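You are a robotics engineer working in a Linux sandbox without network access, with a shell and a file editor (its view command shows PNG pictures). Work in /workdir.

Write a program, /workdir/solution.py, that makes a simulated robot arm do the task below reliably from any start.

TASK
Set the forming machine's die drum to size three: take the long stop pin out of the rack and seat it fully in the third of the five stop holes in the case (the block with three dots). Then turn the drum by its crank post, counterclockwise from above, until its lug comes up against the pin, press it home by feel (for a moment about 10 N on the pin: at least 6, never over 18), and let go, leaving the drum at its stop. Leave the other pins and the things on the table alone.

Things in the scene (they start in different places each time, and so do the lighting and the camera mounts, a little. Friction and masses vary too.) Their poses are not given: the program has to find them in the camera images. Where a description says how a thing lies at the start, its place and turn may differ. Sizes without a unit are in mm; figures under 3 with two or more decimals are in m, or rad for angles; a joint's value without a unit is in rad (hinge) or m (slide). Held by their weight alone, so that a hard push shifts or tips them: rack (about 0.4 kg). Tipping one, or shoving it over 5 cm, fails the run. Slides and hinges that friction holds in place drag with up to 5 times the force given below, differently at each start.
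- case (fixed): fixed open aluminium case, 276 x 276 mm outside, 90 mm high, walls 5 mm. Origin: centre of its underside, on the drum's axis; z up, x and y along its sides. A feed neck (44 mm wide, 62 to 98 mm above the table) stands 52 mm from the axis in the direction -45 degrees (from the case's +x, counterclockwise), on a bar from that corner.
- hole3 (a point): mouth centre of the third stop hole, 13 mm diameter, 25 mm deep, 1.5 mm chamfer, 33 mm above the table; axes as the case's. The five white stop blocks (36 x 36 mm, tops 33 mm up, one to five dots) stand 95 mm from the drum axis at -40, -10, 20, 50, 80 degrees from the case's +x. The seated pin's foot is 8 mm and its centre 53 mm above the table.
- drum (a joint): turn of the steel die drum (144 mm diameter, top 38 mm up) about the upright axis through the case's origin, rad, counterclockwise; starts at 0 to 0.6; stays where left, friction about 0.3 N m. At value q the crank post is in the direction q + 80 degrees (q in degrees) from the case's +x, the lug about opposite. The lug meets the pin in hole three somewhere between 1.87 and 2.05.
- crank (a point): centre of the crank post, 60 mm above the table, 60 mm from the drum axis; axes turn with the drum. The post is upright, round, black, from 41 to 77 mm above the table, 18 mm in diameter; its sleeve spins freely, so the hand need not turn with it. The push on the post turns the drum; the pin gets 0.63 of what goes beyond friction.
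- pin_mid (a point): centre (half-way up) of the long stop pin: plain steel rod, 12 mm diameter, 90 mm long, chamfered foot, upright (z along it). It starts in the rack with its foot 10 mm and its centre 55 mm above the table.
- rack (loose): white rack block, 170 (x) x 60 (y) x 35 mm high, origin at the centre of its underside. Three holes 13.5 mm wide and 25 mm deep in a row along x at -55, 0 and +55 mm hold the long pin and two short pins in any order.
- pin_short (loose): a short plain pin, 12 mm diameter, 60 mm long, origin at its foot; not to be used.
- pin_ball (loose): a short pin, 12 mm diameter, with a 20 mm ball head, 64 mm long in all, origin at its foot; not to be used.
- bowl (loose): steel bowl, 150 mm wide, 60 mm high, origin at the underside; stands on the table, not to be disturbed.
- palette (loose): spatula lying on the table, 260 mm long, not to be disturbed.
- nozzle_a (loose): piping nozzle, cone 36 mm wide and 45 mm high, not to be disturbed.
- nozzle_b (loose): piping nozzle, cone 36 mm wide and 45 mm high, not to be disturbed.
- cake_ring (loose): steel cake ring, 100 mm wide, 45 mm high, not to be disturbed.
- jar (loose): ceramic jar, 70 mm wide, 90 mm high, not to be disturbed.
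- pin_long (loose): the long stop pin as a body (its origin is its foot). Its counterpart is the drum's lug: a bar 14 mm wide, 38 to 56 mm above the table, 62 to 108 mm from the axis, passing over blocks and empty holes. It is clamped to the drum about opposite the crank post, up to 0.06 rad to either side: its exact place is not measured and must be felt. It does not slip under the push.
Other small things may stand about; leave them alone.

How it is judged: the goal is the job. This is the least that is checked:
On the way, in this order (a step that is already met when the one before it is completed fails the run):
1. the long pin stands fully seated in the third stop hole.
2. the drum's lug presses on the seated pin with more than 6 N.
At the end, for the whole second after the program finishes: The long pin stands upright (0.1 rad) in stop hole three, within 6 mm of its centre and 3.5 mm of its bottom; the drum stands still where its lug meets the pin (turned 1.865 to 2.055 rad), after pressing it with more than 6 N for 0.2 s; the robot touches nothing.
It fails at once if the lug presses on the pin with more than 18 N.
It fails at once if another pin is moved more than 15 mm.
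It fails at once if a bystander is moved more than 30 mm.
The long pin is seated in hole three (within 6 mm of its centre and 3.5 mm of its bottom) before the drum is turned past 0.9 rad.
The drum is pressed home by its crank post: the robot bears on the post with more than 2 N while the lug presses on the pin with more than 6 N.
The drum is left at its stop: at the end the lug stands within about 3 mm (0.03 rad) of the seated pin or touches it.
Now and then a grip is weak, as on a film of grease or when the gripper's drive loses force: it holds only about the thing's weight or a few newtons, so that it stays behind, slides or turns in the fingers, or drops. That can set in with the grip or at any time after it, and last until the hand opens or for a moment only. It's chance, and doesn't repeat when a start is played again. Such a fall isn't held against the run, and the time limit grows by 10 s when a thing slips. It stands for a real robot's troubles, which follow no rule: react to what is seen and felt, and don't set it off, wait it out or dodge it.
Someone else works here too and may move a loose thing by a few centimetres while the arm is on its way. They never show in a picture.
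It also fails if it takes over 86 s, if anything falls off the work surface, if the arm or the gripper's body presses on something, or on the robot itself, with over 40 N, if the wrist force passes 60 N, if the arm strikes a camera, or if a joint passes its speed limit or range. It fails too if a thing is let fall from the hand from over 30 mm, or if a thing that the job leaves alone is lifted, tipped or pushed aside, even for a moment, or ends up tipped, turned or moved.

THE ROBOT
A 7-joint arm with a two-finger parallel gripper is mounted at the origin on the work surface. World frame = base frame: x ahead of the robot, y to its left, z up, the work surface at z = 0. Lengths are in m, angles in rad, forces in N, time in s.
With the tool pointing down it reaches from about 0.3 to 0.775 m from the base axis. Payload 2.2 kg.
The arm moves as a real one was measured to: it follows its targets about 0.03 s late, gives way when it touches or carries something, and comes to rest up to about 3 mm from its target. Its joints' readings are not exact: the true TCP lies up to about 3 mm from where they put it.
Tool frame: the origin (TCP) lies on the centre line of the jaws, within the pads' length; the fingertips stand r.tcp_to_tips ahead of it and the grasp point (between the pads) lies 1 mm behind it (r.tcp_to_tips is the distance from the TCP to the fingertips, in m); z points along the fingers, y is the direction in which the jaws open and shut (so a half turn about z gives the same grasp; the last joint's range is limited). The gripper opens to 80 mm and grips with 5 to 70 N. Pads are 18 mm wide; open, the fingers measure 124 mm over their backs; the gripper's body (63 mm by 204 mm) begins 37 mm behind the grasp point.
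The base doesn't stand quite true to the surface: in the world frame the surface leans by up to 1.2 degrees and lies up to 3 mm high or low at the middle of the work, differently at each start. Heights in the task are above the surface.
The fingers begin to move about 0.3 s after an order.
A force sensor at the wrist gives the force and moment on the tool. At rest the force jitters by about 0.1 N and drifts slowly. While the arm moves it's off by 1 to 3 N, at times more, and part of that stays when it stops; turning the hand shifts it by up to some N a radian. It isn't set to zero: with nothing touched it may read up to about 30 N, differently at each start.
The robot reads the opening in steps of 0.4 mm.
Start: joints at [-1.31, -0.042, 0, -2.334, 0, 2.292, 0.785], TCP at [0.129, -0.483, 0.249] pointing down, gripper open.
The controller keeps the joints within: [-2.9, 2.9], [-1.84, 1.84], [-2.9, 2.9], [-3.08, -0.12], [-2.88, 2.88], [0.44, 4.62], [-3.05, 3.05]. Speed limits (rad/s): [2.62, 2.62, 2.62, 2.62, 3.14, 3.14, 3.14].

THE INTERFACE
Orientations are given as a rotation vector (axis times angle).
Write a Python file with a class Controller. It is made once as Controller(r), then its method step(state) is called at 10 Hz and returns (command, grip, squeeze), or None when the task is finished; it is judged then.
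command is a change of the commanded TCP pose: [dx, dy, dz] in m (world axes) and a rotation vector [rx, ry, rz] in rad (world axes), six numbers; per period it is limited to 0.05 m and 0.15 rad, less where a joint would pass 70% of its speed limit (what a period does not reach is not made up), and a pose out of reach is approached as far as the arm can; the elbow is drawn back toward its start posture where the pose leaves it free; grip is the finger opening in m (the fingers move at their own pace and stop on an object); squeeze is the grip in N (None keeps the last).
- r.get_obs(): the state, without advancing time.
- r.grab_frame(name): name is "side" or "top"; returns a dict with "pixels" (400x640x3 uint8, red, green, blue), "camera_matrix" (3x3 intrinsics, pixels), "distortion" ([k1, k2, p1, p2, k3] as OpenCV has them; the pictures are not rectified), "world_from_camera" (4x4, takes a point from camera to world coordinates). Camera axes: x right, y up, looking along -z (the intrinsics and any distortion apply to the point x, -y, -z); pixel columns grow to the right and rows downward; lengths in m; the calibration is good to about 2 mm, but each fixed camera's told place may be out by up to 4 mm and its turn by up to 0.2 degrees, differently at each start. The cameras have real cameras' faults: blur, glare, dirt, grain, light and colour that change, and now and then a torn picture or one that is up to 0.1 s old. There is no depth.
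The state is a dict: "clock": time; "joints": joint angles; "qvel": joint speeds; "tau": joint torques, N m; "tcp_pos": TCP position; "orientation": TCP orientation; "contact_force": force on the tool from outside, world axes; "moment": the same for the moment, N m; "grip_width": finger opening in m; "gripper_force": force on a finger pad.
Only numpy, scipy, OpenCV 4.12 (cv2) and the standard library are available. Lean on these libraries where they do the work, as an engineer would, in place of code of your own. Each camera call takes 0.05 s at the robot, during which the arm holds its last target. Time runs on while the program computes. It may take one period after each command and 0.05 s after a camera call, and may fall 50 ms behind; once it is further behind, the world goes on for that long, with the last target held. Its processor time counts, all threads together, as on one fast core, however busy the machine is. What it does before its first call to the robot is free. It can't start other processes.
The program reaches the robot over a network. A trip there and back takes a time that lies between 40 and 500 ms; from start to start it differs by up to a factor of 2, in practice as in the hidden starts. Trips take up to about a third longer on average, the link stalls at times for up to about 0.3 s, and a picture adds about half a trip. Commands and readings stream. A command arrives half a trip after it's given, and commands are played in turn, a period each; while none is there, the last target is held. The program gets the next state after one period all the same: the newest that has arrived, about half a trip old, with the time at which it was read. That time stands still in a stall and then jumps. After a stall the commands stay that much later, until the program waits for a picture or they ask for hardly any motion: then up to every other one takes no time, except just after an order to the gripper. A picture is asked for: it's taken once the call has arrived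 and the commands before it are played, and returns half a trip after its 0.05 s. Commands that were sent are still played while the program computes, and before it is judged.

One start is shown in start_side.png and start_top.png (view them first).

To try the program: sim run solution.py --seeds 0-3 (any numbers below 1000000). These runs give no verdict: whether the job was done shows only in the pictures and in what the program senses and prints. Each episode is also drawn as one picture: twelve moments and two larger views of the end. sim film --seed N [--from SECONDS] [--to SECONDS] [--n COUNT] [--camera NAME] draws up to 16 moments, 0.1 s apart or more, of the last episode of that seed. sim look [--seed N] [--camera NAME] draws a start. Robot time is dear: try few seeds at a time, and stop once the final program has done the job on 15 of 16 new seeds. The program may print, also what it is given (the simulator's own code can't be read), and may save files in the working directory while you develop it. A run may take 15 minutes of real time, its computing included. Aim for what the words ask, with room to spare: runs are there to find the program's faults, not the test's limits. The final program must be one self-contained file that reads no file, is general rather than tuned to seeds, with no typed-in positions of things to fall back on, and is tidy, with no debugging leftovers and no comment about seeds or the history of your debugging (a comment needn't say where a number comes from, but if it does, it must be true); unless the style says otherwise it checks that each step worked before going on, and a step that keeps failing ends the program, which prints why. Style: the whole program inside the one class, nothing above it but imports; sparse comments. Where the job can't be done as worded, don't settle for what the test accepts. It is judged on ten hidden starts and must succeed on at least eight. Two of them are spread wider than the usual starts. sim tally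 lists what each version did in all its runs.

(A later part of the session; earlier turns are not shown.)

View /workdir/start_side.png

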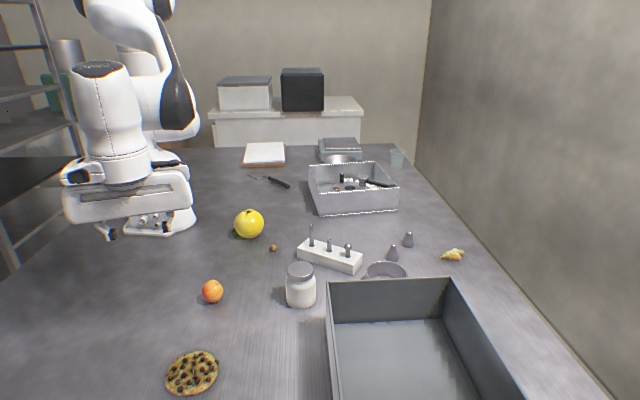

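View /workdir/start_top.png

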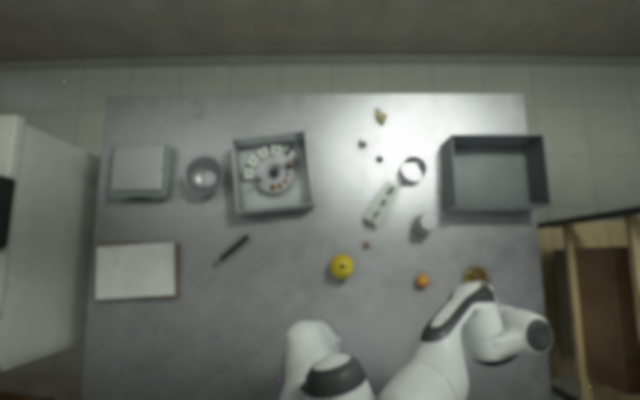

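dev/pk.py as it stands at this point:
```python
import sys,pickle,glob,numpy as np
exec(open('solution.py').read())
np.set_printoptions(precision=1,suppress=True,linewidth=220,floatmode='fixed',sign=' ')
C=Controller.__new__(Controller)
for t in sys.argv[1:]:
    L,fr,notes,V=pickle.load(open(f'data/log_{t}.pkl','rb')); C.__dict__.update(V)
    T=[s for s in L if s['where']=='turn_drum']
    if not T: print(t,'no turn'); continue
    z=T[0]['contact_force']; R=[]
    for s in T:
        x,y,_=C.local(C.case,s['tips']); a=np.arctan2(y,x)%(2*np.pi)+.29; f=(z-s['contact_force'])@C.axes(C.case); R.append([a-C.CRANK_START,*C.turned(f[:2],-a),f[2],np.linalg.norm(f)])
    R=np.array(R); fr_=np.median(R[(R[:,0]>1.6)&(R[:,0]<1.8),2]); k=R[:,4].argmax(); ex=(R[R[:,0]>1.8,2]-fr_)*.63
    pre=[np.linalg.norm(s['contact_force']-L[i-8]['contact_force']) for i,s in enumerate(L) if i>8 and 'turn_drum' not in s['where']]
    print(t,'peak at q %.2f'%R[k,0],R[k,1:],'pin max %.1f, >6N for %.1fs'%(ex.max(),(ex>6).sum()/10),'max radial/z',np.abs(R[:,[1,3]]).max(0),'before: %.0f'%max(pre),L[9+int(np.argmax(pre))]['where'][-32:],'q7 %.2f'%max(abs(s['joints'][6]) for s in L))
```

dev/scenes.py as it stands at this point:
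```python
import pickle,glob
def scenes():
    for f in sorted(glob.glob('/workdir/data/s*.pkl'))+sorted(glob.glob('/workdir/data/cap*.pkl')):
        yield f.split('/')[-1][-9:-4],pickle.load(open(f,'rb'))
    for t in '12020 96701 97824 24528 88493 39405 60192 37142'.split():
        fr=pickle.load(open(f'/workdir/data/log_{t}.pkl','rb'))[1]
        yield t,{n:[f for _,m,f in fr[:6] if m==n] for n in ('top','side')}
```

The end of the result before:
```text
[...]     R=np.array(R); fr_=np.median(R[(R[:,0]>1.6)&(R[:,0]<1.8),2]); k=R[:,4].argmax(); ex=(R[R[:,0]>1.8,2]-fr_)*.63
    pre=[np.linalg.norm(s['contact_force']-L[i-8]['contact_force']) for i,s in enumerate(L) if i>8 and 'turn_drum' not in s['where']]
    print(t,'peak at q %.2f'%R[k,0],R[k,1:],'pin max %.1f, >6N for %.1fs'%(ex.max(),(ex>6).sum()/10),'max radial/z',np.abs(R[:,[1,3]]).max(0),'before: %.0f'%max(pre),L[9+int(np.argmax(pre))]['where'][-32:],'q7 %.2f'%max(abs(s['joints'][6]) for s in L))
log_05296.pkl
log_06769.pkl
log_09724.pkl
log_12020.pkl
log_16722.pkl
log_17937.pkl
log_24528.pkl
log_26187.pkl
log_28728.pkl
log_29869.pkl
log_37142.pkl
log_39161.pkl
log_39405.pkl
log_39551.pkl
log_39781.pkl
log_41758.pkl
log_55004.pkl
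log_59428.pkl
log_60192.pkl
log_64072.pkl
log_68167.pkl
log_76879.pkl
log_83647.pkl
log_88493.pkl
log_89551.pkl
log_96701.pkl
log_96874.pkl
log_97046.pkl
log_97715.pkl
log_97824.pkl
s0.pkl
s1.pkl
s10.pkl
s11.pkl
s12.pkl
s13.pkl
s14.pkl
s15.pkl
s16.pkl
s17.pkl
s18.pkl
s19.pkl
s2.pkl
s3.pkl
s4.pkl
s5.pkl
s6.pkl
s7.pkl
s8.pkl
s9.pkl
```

```bash
cd /workdir && sed -n 288,500p solution.py
```

```bash
cd /workdir && ls -t data | head -12; python3 dev/pk.py $(ls -t data | grep log_ | head -22 | sed 's/log_//;s/.pkl//')
```

```text
            if top is None:
                raise self.Failure("the pin is lost at hole three")
        raise self.Failure("the pin could not be seated")

    def turn_drum(self):
        """Pushes the post round with the side of the shut fingers, which is kept square to the post's path."""
        height, radius = .061, self.CRANK_RADIUS
        behind = self.POST_RADIUS + self.FINGER_SIDE
        halfway = self.hand_pose(self.case[3] + self.CRANK_START + 1.0 + np.pi / 2, self.case)

        def pusher(turn, ahead=0.0, trim=(0.0, 0.0)):
            xy = self.turned([radius + trim[0], ahead - behind], turn + self.CRANK_START)
            return self.in_case(xy, height + trim[1]), Rotation.from_rotvec((turn - 1.0) * self.up) * halfway

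        def sense():
            x, y, z = self.local(self.case, self.tips)
            angle = np.arctan2(y, x) % (2 * np.pi) + np.arctan2(behind, radius)
            push = self.turned(((zero - self.force) @ self.axes(self.case))[:2], -angle)[1]
            return angle - self.CRANK_START, push, np.array([np.hypot(radius, behind) - np.hypot(x, y), height - z])

        behind_any_start = -.2
        start, hand = pusher(behind_any_start)
        yield from self.travel(start, .11, hand)
        yield from self.move(start + .025 * self.up)
        if (yield from self.feel(-self.up, .025, .04, 4)) is not None:
            raise self.Failure("no room for the fingers behind the crank post")
        zero = yield from self.settle()

        # The arm gives way, so its target runs ahead along the tangent by the lag; trim holds radius and height.
        goals, drags, lag, trim, held = [behind_any_start] * 3, [], 0.0, np.zeros(2), 0
        problem = "the drum does not reach its stop"
        for _ in range(250):
            turn, push, error = sense()
            if self.fresh:
                lag += 0.5 * (goals[-3] - turn - lag)
                relief = [0, .0001 * (self.force - zero) @ self.up]
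                trim = np.clip(trim + 0.15 * error + relief, [-.012, -.005], [.012, .007])
                if 1.55 < turn < 1.80:
                    drags.append(push)
            rate = np.interp(turn, [1.25, 1.55], [.5, .15])
            if push > 46 or turn > 2.25:
                problem = f"the drum {'jams' if push > 46 else 'meets no stop'} at {turn:.2f} rad"
                break
            if turn > 1.80 and drags:
                friction = np.median(drags[-10:])
                wanted = np.clip(39 - friction, 13.5, self.PRESS)   # a little less where the drum is very stiff
                missing = wanted - (push - friction)
                rate = np.clip(0.014 * missing, -.1, rate)
                held = held + self.fresh if abs(missing) < 1.5 else 0
                if held > 5:
                    self.say(f"pressed home at {turn:.2f} rad with {0.63 * (push - friction):.1f} N on the pin "
                             f"(drag {friction:.1f} N)")
                    problem = None
                    break
            goals.append(goals[-1] + (rate * self.PERIOD if self.fresh or turn < 1.0 else 0))
            yield self.command(*pusher(goals[-1] - lag, radius * lag, trim))
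        yield from self.move(pusher(sense()[0], -.008)[0], speed=.05)
        yield from self.move(self.target + .08 * self.up)
        yield from self.settle()
        if problem:
            raise self.Failure(problem)

    # Motion. Places are those of the fingertips; the hand points down.

    @property
    def tips(self):
        return self.state["tcp_pos"] + Rotation.from_rotvec(self.state["orientation"]).apply([0, 0, self.r.tcp_to_tips])

    @property
    def force(self):
        return np.array(self.state["contact_force"])

    @property
    def holding(self):
        return .008 < self.state["grip_width"] < .016

    def hand_pose(self, yaw, at):
        """Square to the table; of the two yaws half a turn apart, the one with the last joint nearer mid-range."""
        middle = np.arctan2(at[1], at[0]) + np.pi / 4
        yaw += np.pi * np.round((middle - yaw) / np.pi)
        return Rotation.from_matrix(self.axes([0, 0, 0, yaw, *self.case[4:6]])) * Rotation.from_rotvec([np.pi, 0, 0])

    def command(self, target, hand=None):
        hand = self.hand if hand is None else hand
        before, after = (p - h.apply([0, 0, self.r.tcp_to_tips]) for p, h in ((self.target, self.hand), (target, hand)))
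        turn = (hand * self.hand.inv()).as_rotvec()
        self.target, self.hand, self.at_rest = np.array(target), hand, False
        return np.r_[after - before, turn]

    def settle(self):
        """Waits until fresh readings show the arm at rest; returns the force there."""
        if self.at_rest:
            return self.force
        yield np.zeros(6)
        yield np.zeros(6)
        for _ in range(12):
            tips, force = self.tips, self.force
            yield np.zeros(6)
            if self.fresh and np.linalg.norm(self.tips - tips) < .0003 and np.linalg.norm(self.force - force) < 1:
                break
        self.at_rest = True
        return (force + self.force) / 2

    def move(self, goal, hand=None, speed=0.3):
        start, first = self.target, self.hand
        turn = np.zeros(3) if hand is None else (hand * first.inv()).as_rotvec()
        # The hand turns the way round that keeps the last joint in its range.
        swing = np.arctan2(goal[1], goal[0]) - np.arctan2(start[1], start[0])
        if abs(turn[2]) > 1 and abs(self.state["joints"][6] + swing - turn[2]) > 2.8:
            turn *= 1 - 2 * np.pi / np.linalg.norm(turn)
        distance, angle = np.linalg.norm(goal - start), np.linalg.norm(turn)
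        acceleration = 0.5 if self.carrying else 0.8
        cruise = max(distance / speed, angle / 1.3, np.sqrt(distance / acceleration), 0.01)
        ramp = max(distance / cruise / acceleration, angle / cruise / 4, 0.01)
        pace = np.convolve(*(np.ones(int(np.ceil(t / self.PERIOD))) for t in (cruise, ramp)))
        for share in np.cumsum(pace) / pace.sum():
            yield self.command(start + share * (goal - start), Rotation.from_rotvec(share * turn) * first)

    def travel(self, goal, height, hand, shut=False):
        """Rises to at least a height above the table and crosses to that height over the goal."""
        yield from self.move(self.target + self.up * max(height - self.local(self.case, self.target)[2], 0))
        if shut:
            self.grip = 0.0
        yield from self.move(self.in_case(self.local(self.case, goal)[:2], height), hand)

    def align(self, goal):
        """Goes to a point and trims out the arm's resting error."""
        if np.linalg.norm(goal - self.target) > .003:
            yield from self.move(goal)
        yield from self.settle()
        for _ in range(3):
            error = goal - self.tips
            if np.linalg.norm(error[:2]) < .0006 and abs(error[2]) < .002:
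                return
            yield self.command(self.target + np.clip(error, -.004, .004))
            yield from self.settle()

    def feel(self, direction, reach, speed, limit=2.0, give=0.0):
        """Advances until pushed back, yielding sideways by give (m/N a period); returns the place of contact or None."""
        zero = yield from self.settle()
        start, sent, aside = self.target, 0.0, np.zeros(3)
        while True:
            load = self.force - zero
            if -load @ direction > limit or sent >= reach:
                if (zero - (yield from self.settle())) @ direction > 0.8 * limit:
                    return self.tips
                if sent >= reach:
                    return None
            load -= direction * (load @ direction)
            size = np.linalg.norm(load)
            if size > 1:
                aside = np.clip(aside + give * load * (1 - 1 / size), -.004, .004)
            sent = min(sent + speed * self.PERIOD * self.fresh, reach)
            yield self.command(start + sent * direction + aside)

    def brush(self, direction, reach, speed):
        """Advances until a finger feels the lightest touch, then draws back; returns the place of touch or None."""
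        start, sent, free, waited = self.target, 0.0, self.tips, 0
        while waited < 3:
            if self.state["gripper_force"] > .005:
                touch = (free + self.tips) / 2
                yield self.command(self.target + direction * ((touch - self.target) @ direction - .003))
                return touch
            free, waited = self.tips, waited + (sent >= reach and self.fresh)
            sent = min(sent + speed * self.PERIOD * self.fresh, reach)
            yield self.command(start + sent * direction)
        return None

    def set_grip(self, opening, squeeze=50.0):
        """Waits until the fingers have reached the opening or come to rest on the pin."""
        self.grip, self.squeeze = opening, squeeze
        for k in range(25):
            width = self.state["grip_width"]
            if abs(width - opening) < .002:
                return
            yield np.zeros(6)
            if k > 5 and self.fresh and self.holding and opening < width and abs(self.state["grip_width"] - width) < .0003:
                return

    # Geometry

    @staticmethod
    def polar(radius, angle):
        return radius * np.array([np.cos(angle), np.sin(angle)])

    @staticmethod
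    def turned(points, angle):
        c, s = np.cos(angle), np.sin(angle)
        return np.asarray(points) @ [[c, s], [-s, c]]

    def rectangle(self, centre, length, width, angle=0.0):
        return self.turned(np.array([[-1, -1], [1, -1], [1, 1], [-1, 1]]) * [length / 2, width / 2], angle) + centre

    def circle(self, centre, radius, corners=14):
        return self.polar(radius, np.arange(corners) * 2 * np.pi / corners).T + centre

    @staticmethod
    def prism(outline, *heights):
        return np.column_stack([np.tile(outline, (len(heights), 1)), np.repeat(heights, len(outline))])

    @staticmethod
    def axes(pose):
        return (Rotation.from_rotvec([pose[4], pose[5], 0]) * Rotation.from_rotvec([0, 0, pose[3]])).as_matrix()

    def place(self, pose, points):
        return np.asarray(points) @ self.axes(pose).T + pose[:3]

    def local(self, pose, points):
        return (np.asarray(points) - pose[:3]) @ self.axes(pose)

    # Models: named convex faces, listed far to near. "skip" hides the feed neck and its bar from the fit.

    def walls(self, name, outline, z0, z1, eye, inner=False):
```

```text
log_26187.pkl
log_05296.pkl
log_76879.pkl
log_83647.pkl
log_37142.pkl
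log_29869.pkl
log_97715.pkl
log_96874.pkl
log_06769.pkl
log_97824.pkl
cap_1799220562053_16085.pkl
cap_1799220561594_16080.pkl
26187 peak at q 2.01 [ 2.6 30.0 -4.1 30.4] pin max 9.8, >6N for 1.5s max radial/z [ 2.6  5.5] before: 11 gauge_case/move q7 1.54
05296 peak at q 1.95 [ 0.4 24.1 -0.2 24.1] pin max 9.5, >6N for 1.5s max radial/z [ 1.2  4.0] before: 8 gauge_case/move q7 1.35
76879 peak at q 1.95 [  1.9  23.6   1.1  23.7] pin max 9.5, >6N for 1.5s max radial/z [ 2.1  4.3] before: 15 set_pin/insert_pin/feel/settle q7 1.33
83647 peak at q 2.06 [-2.6 31.0  1.1 31.1] pin max 9.3, >6N for 1.6s max radial/z [ 3.9  2.9] before: 11 gauge_case/move q7 1.83
37142 peak at q 1.97 [-2.3 32.0  3.0 32.2] pin max 9.5, >6N for 1.6s max radial/z [ 3.7  3.9] before: 16 set_pin/press_pin_top/move q7 1.38
29869 peak at q 2.05 [ 0.4 31.5 -2.4 31.6] pin max 9.5, >6N for 1.6s max radial/z [ 2.3  5.5] before: 9 gauge_case/move q7 1.29
97715 peak at q 2.00 [  0.4  33.5 -16.9  37.5] pin max 9.5, >6N for 1.6s max radial/z [  2.6  16.9] before: 25 insert_pin/insert_pin/align/move q7 1.68
96874 peak at q 2.09 [-2.0 22.7  3.9 23.1] pin max 9.5, >6N for 1.9s max radial/z [ 2.1  5.2] before: 11 gauge_case/move q7 1.46
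06769 peak at q 1.95 [ 4.5 31.3 -2.0 31.7] pin max 9.4, >6N for 1.7s max radial/z [ 5.0  5.7] before: 14 pin/insert_pin/insert_pin/settle q7 1.30
97824 peak at q 1.93 [ 2.6 28.9 -8.8 30.3] pin max 9.3, >6N for 1.7s max radial/z [ 2.6  8.8] before: 12 set_pin/press_pin_top/move q7 1.23
60192 peak at q 2.01 [ -0.4  29.6 -16.1  33.6] pin max 9.6, >6N for 1.5s max radial/z [  2.0  16.1] before: 14 set_pin/insert_pin/move q7 1.21
39405 peak at q 2.04 [  0.4  29.0   0.5  29.0] pin max 9.3, >6N for 1.8s max radial/z [ 2.2  6.9] before: 10 gauge_case/move q7 1.44
88493 peak at q 2.03 [  2.2  31.8  11.7  34.0] pin max 9.5, >6N for 1.6s max radial/z [  2.7  11.7] before: 8 gauge_case/feel/settle q7 1.50
96701 peak at q 2.00 [-1.3 30.9 -2.7 31.0] pin max 9.4, >6N for 1.6s max radial/z [ 3.0  8.2] before: 10 gauge_case/move q7 1.42
24528 peak at q 1.99 [-1.3 30.2 -5.1 30.6] pin max 9.9, >6N for 1.0s max radial/z [ 3.1  9.0] before: 10 gauge_case/move q7 1.41
12020 peak at q 2.04 [  1.9  22.5   7.0  23.6] pin max 9.6, >6N for 1.4s max radial/z [ 2.4  7.2] before: 13 gauge_case/move q7 1.51
89551 peak at q 2.01 [  0.7  23.9   9.7  25.8] pin max 9.5, >6N for 1.2s max radial/z [ 1.6  9.7] before: 12 gauge_case/feel/settle q7 1.41
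04407 peak at q 2.05 [-0.2 20.9  9.4 22.9] pin max 9.4, >6N for 1.4s max radial/z [ 1.4  9.5] before: 10 gauge_case/move q7 1.43
64072 peak at q 2.06 [-0.6 24.1 -1.7 24.2] pin max 9.6, >6N for 1.7s max radial/z [ 2.2  2.3] before: 12 set_pin/insert_pin/settle q7 1.36
01714 peak at q 2.04 [  0.8  30.5   9.7  32.0] pin max 9.3, >6N for 1.6s max radial/z [ 2.9  9.8] before: 11 set_pin/release_pin/set_grip q7 1.20
16722 peak at q 1.96 [  1.6  26.7   7.3  27.7] pin max 9.4, >6N for 1.5s max radial/z [ 2.3  7.3] before: 10 set_pin/insert_pin/settle q7 1.27
97046 peak at q 1.98 [  0.1  24.4   9.2  26.0] pin max 9.6, >6N for 1.2s max radial/z [ 1.3  9.3] before: 11 set_pin/insert_pin/feel/settle q7 1.16
```

```bash
cd /workdir && cat > dev/press.py <<'E'
import sys,pickle,numpy as np
exec(open('solution.py').read())
np.set_printoptions(precision=2,suppress=True,linewidth=220,floatmode='fixed',sign=' ')
C=Controller.__new__(Controller)
for t in sys.argv[1:]:
    L,fr,notes,V=pickle.load(open(f'data/log_{t}.pkl','rb')); C.__dict__.update(V)
    T=[s for s in L if s['where']=='turn_drum']; z=T[0]['contact_force']
    print(t)
    for s in T:
        x,y,h=C.local(C.case,s['tips']); a=np.arctan2(y,x)%(2*np.pi)+.29; f=(z-s['contact_force'])@C.axes(C.case)
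        X,Y,H=C.local(C.case,s['target']); A=np.arctan2(Y,X)%(2*np.pi)+.29
        if a-C.CRANK_START>1.7: print('%.2f q %.3f tgt %.3f'%(s['clock'],a-C.CRANK_START,A-C.CRANK_START),np.r_[C.turned(f[:2],-a),f[2]],'%.2f'%s['gripper_force'])
E
python3 dev/press.py 26187 97715; python3 - <<'E'
import pickle,glob,numpy as np
for f in sorted(glob.glob('/workdir/data/log_*.pkl'))[-25:]:
    L=pickle.load(open(f,'rb'))[0]; c=np.array([s['clock'] for s in L]); d=np.diff(c)
    print(f[-9:-4],len(L),'%.1f'%c[-1],'stale',(d<.02).sum(),'jumps',np.round(np.sort(d)[-8:],2))
E
```

```text
26187
52.08 q 1.704 tgt 1.906 [ 1.85 14.55 -2.76] 7.91
52.17 q 1.718 tgt 1.921 [ 2.06 14.42 -2.58] 7.92
52.27 q 1.733 tgt 1.936 [ 1.72 14.89 -2.81] 7.91
52.38 q 1.750 tgt 1.951 [ 1.82 14.63 -2.36] 7.92
52.48 q 1.765 tgt 1.966 [ 1.91 14.65 -2.51] 7.91
52.58 q 1.782 tgt 1.981 [ 1.84 14.59 -2.39] 7.92
52.68 q 1.797 tgt 1.996 [ 1.77 14.51 -2.62] 7.91
52.78 q 1.813 tgt 2.011 [ 1.74 14.51 -2.41] 7.91
52.88 q 1.828 tgt 2.026 [ 1.51 14.93 -2.79] 7.91
52.98 q 1.843 tgt 2.041 [ 1.85 14.45 -2.54] 7.91
53.08 q 1.857 tgt 2.056 [ 1.61 14.58 -2.50] 7.91
53.18 q 1.873 tgt 2.071 [ 2.01 14.48 -2.51] 7.92
53.28 q 1.887 tgt 2.086 [ 1.50 14.28 -2.60] 7.92
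53.38 q 1.901 tgt 2.100 [ 1.68 14.27 -1.91] 7.92
53.48 q 1.916 tgt 2.115 [ 1.45 14.00 -1.61] 7.92
53.58 q 1.930 tgt 2.130 [ 1.62 14.15 -1.15] 7.91
53.68 q 1.944 tgt 2.144 [ 1.95 14.18 -0.46] 7.90
53.78 q 1.958 tgt 2.159 [ 1.33 14.53 -0.73] 7.95
53.88 q 1.973 tgt 2.173 [ 1.18 14.26 -1.22] 7.99
53.98 q 1.988 tgt 2.188 [ 0.94 15.08 -2.39] 8.29
54.08 q 1.995 tgt 2.203 [ 0.74 15.62 -1.96] 8.60
54.17 q 1.996 tgt 2.217 [ 0.57 17.00 -3.03] 9.14
54.28 q 2.000 tgt 2.232 [ 0.52 18.12 -3.00] 9.83
54.38 q 2.001 tgt 2.247 [-0.28 19.42 -3.67] 10.57
54.48 q 2.002 tgt 2.260 [ 0.06 20.62 -4.11] 11.11
54.58 q 2.002 tgt 2.272 [ 0.04 21.48 -3.68] 11.66
54.68 q 2.001 tgt 2.283 [ 0.36 22.71 -3.36] 12.20
54.78 q 2.001 tgt 2.293 [ 0.73 23.55 -3.60] 12.67
54.88 q 2.002 tgt 2.301 [ 0.76 24.56 -3.52] 13.06
54.98 q 2.002 tgt 2.308 [ 0.58 25.39 -3.30] 13.48
55.08 q 2.003 tgt 2.315 [ 1.01 25.89 -3.30] 13.81
55.18 q 2.004 tgt 2.320 [ 1.39 26.60 -3.01] 14.09
55.28 q 2.004 tgt 2.325 [ 1.42 26.78 -3.24] 14.30
55.38 q 2.005 tgt 2.329 [ 1.65 27.24 -2.90] 14.49
55.48 q 2.005 tgt 2.334 [ 1.51 27.47 -3.29] 14.72
55.58 q 2.006 tgt 2.336 [ 1.80 28.32 -3.74] 14.92
55.68 q 2.006 tgt 2.339 [ 1.90 28.48 -3.53] 15.11
55.77 q 2.007 tgt 2.341 [ 1.86 28.64 -3.84] 15.26
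55.88 q 2.007 tgt 2.343 [ 2.23 29.26 -3.91] 15.43
55.98 q 2.007 tgt 2.344 [ 2.21 29.42 -4.16] 15.56
56.08 q 2.008 tgt 2.345 [ 2.08 29.40 -4.19] 15.69
56.18 q 2.008 tgt 2.346 [ 2.05 29.51 -4.49] 15.79
56.27 q 2.008 tgt 2.347 [ 2.63 30.03 -4.08] 15.81
97715
53.56 q 1.706 tgt 1.932 [-0.57 18.50 -4.04] 8.54
53.66 q 1.720 tgt 1.947 [-1.05 18.70 -3.77] 8.55
53.76 q 1.734 tgt 1.963 [-0.66 18.98 -4.57] 8.56
53.86 q 1.748 tgt 1.978 [-0.58 18.47 -4.70] 8.56
53.96 q 1.763 tgt 1.993 [-0.50 18.76 -5.32] 8.57
54.06 q 1.777 tgt 2.008 [-1.15 18.60 -5.65] 8.58
54.15 q 1.790 tgt 2.023 [-0.37 18.84 -6.06] 8.59
54.26 q 1.805 tgt 2.038 [-0.27 18.73 -6.74] 8.59
54.36 q 1.819 tgt 2.053 [-0.55 18.58 -6.93] 8.60
54.46 q 1.834 tgt 2.068 [-0.36 18.53 -7.39] 8.61
54.55 q 1.847 tgt 2.084 [-0.52 18.45 -8.01] 8.61
54.66 q 1.862 tgt 2.099 [-0.38 18.25 -8.30] 8.62
54.76 q 1.877 tgt 2.114 [-0.85 18.27 -8.94] 8.62
54.86 q 1.891 tgt 2.129 [-0.41 18.53 -8.93] 8.62
54.95 q 1.904 tgt 2.144 [-0.37 18.71 -9.34] 8.62
55.05 q 1.919 tgt 2.159 [-0.78 19.03 -9.99] 8.63
55.16 q 1.934 tgt 2.175 [ -0.50  18.73 -10.66] 8.63
55.26 q 1.949 tgt 2.190 [ -0.21  18.35 -10.95] 8.64
55.36 q 1.963 tgt 2.205 [ -0.20  18.20 -11.31] 8.64
55.46 q 1.974 tgt 2.220 [ -0.05  19.18 -11.59] 9.07
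55.56 q 1.976 tgt 2.235 [ -0.17  20.67 -11.79] 9.48
55.66 q 1.979 tgt 2.250 [ -0.55  21.76 -12.27] 9.97
55.76 q 1.983 tgt 2.264 [ -0.04  22.89 -11.92] 10.60
55.85 q 1.985 tgt 2.278 [ -0.34  24.14 -12.35] 11.24
55.96 q 1.987 tgt 2.291 [ -0.55  25.10 -12.43] 11.84
56.06 q 1.989 tgt 2.302 [ -0.18  26.17 -12.50] 12.37
56.16 q 1.991 tgt 2.311 [ -0.43  27.52 -13.19] 12.90
56.26 q 1.992 tgt 2.320 [ -0.43  27.94 -13.26] 13.36
56.36 q 1.993 tgt 2.328 [ -0.30  28.62 -13.24] 13.75
56.46 q 1.994 tgt 2.334 [ -0.66  29.51 -13.70] 14.08
56.56 q 1.995 tgt 2.340 [ -0.41  30.21 -13.77] 14.40
56.66 q 1.996 tgt 2.345 [ -0.16  30.59 -14.25] 14.68
56.76 q 1.996 tgt 2.349 [ -0.29  31.26 -14.45] 14.92
56.85 q 1.997 tgt 2.353 [ -0.42  31.42 -14.69] 15.11
56.95 q 1.997 tgt 2.356 [ -0.23  32.01 -14.92] 15.31
57.06 q 1.998 tgt 2.359 [ -0.13  32.30 -15.07] 15.47
57.16 q 1.998 tgt 2.361 [ -0.22  32.42 -15.54] 15.61
57.26 q 1.999 tgt 2.363 [  0.07  32.66 -15.50] 15.72
57.36 q 1.999 tgt 2.365 [  0.17  32.73 -16.01] 15.82
57.45 q 1.999 tgt 2.367 [  0.21  33.13 -16.17] 15.90
57.56 q 1.999 tgt 2.368 [  0.21  33.41 -16.31] 15.97
57.66 q 2.000 tgt 2.370 [  0.38  33.31 -16.56] 16.04
57.76 q 2.000 tgt 2.371 [  0.43  33.50 -16.87] 16.09
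57.86 q 2.000 tgt 2.372 [  0.66  33.54 -16.79] 16.12
17937 570 58.7 stale 8 jumps [0.2  0.21 0.23 0.23 0.26 0.3  0.57 1.42]
24528 513 52.7 stale 4 jumps [0.11 0.14 0.17 0.23 0.26 0.28 0.52 1.22]
26187 563 58.0 stale 8 jumps [0.18 0.19 0.21 0.27 0.3  0.33 0.56 1.42]
28728 561 57.7 stale 4 jumps [0.12 0.16 0.16 0.17 0.32 0.32 0.49 1.38]
29869 524 53.9 stale 1 jumps [0.11 0.11 0.11 0.11 0.17 0.18 0.56 1.22]
37142 542 55.7 stale 6 jumps [0.15 0.17 0.23 0.26 0.29 0.3  0.58 1.25]
39161 480 49.5 stale 2 jumps [0.11 0.12 0.12 0.15 0.18 0.19 0.47 1.38]
39405 520 53.4 stale 4 jumps [0.12 0.12 0.21 0.21 0.22 0.25 0.48 1.31]
39551 545 56.1 stale 3 jumps [0.13 0.17 0.18 0.18 0.2  0.23 0.55 1.42]
39781 459 48.4 stale 9 jumps [0.28 0.28 0.28 0.3  0.34 0.37 0.42 1.63]
41758 374 38.5 stale 3 jumps [0.11 0.11 0.11 0.12 0.24 0.24 0.27 1.31]
55004 561 58.0 stale 1 jumps [0.14 0.15 0.15 0.16 0.17 0.23 0.55 1.69]
59428 475 49.3 stale 2 jumps [0.11 0.11 0.14 0.16 0.21 0.25 0.49 1.65]
60192 539 55.1 stale 5 jumps [0.11 0.18 0.2  0.21 0.22 0.27 0.44 1.08]
64072 597 61.2 stale 5 jumps [0.11 0.15 0.2  0.25 0.26 0.33 0.52 1.32]
68167 569 58.5 stale 0 jumps [0.11 0.11 0.11 0.13 0.14 0.14 0.52 1.37]
76879 654 66.8 stale 2 jumps [0.11 0.11 0.16 0.16 0.22 0.27 0.43 1.24]
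83647 650 67.5 stale 2 jumps [0.11 0.17 0.23 0.23 0.45 0.45 0.88 1.21]
88493 503 51.7 stale 5 jumps [0.11 0.11 0.16 0.19 0.27 0.3  0.46 1.25]
89551 516 53.2 stale 4 jumps [0.14 0.15 0.19 0.21 0.22 0.22 0.58 1.31]
96701 654 68.8 stale 0 jumps [0.11 0.11 0.15 0.45 0.49 0.86 0.88 1.34]
96874 686 72.0 stale 9 jumps [0.2  0.2  0.23 0.24 0.28 0.32 0.73 3.01]
97046 453 46.9 stale 1 jumps [0.11 0.11 0.11 0.11 0.13 0.21 0.51 1.43]
97715 579 59.7 stale 7 jumps [0.22 0.22 0.24 0.25 0.27 0.31 0.52 1.54]
97824 801 82.2 stale 6 jumps [0.2  0.21 0.23 0.25 0.3  0.52 0.92 1.09]
```

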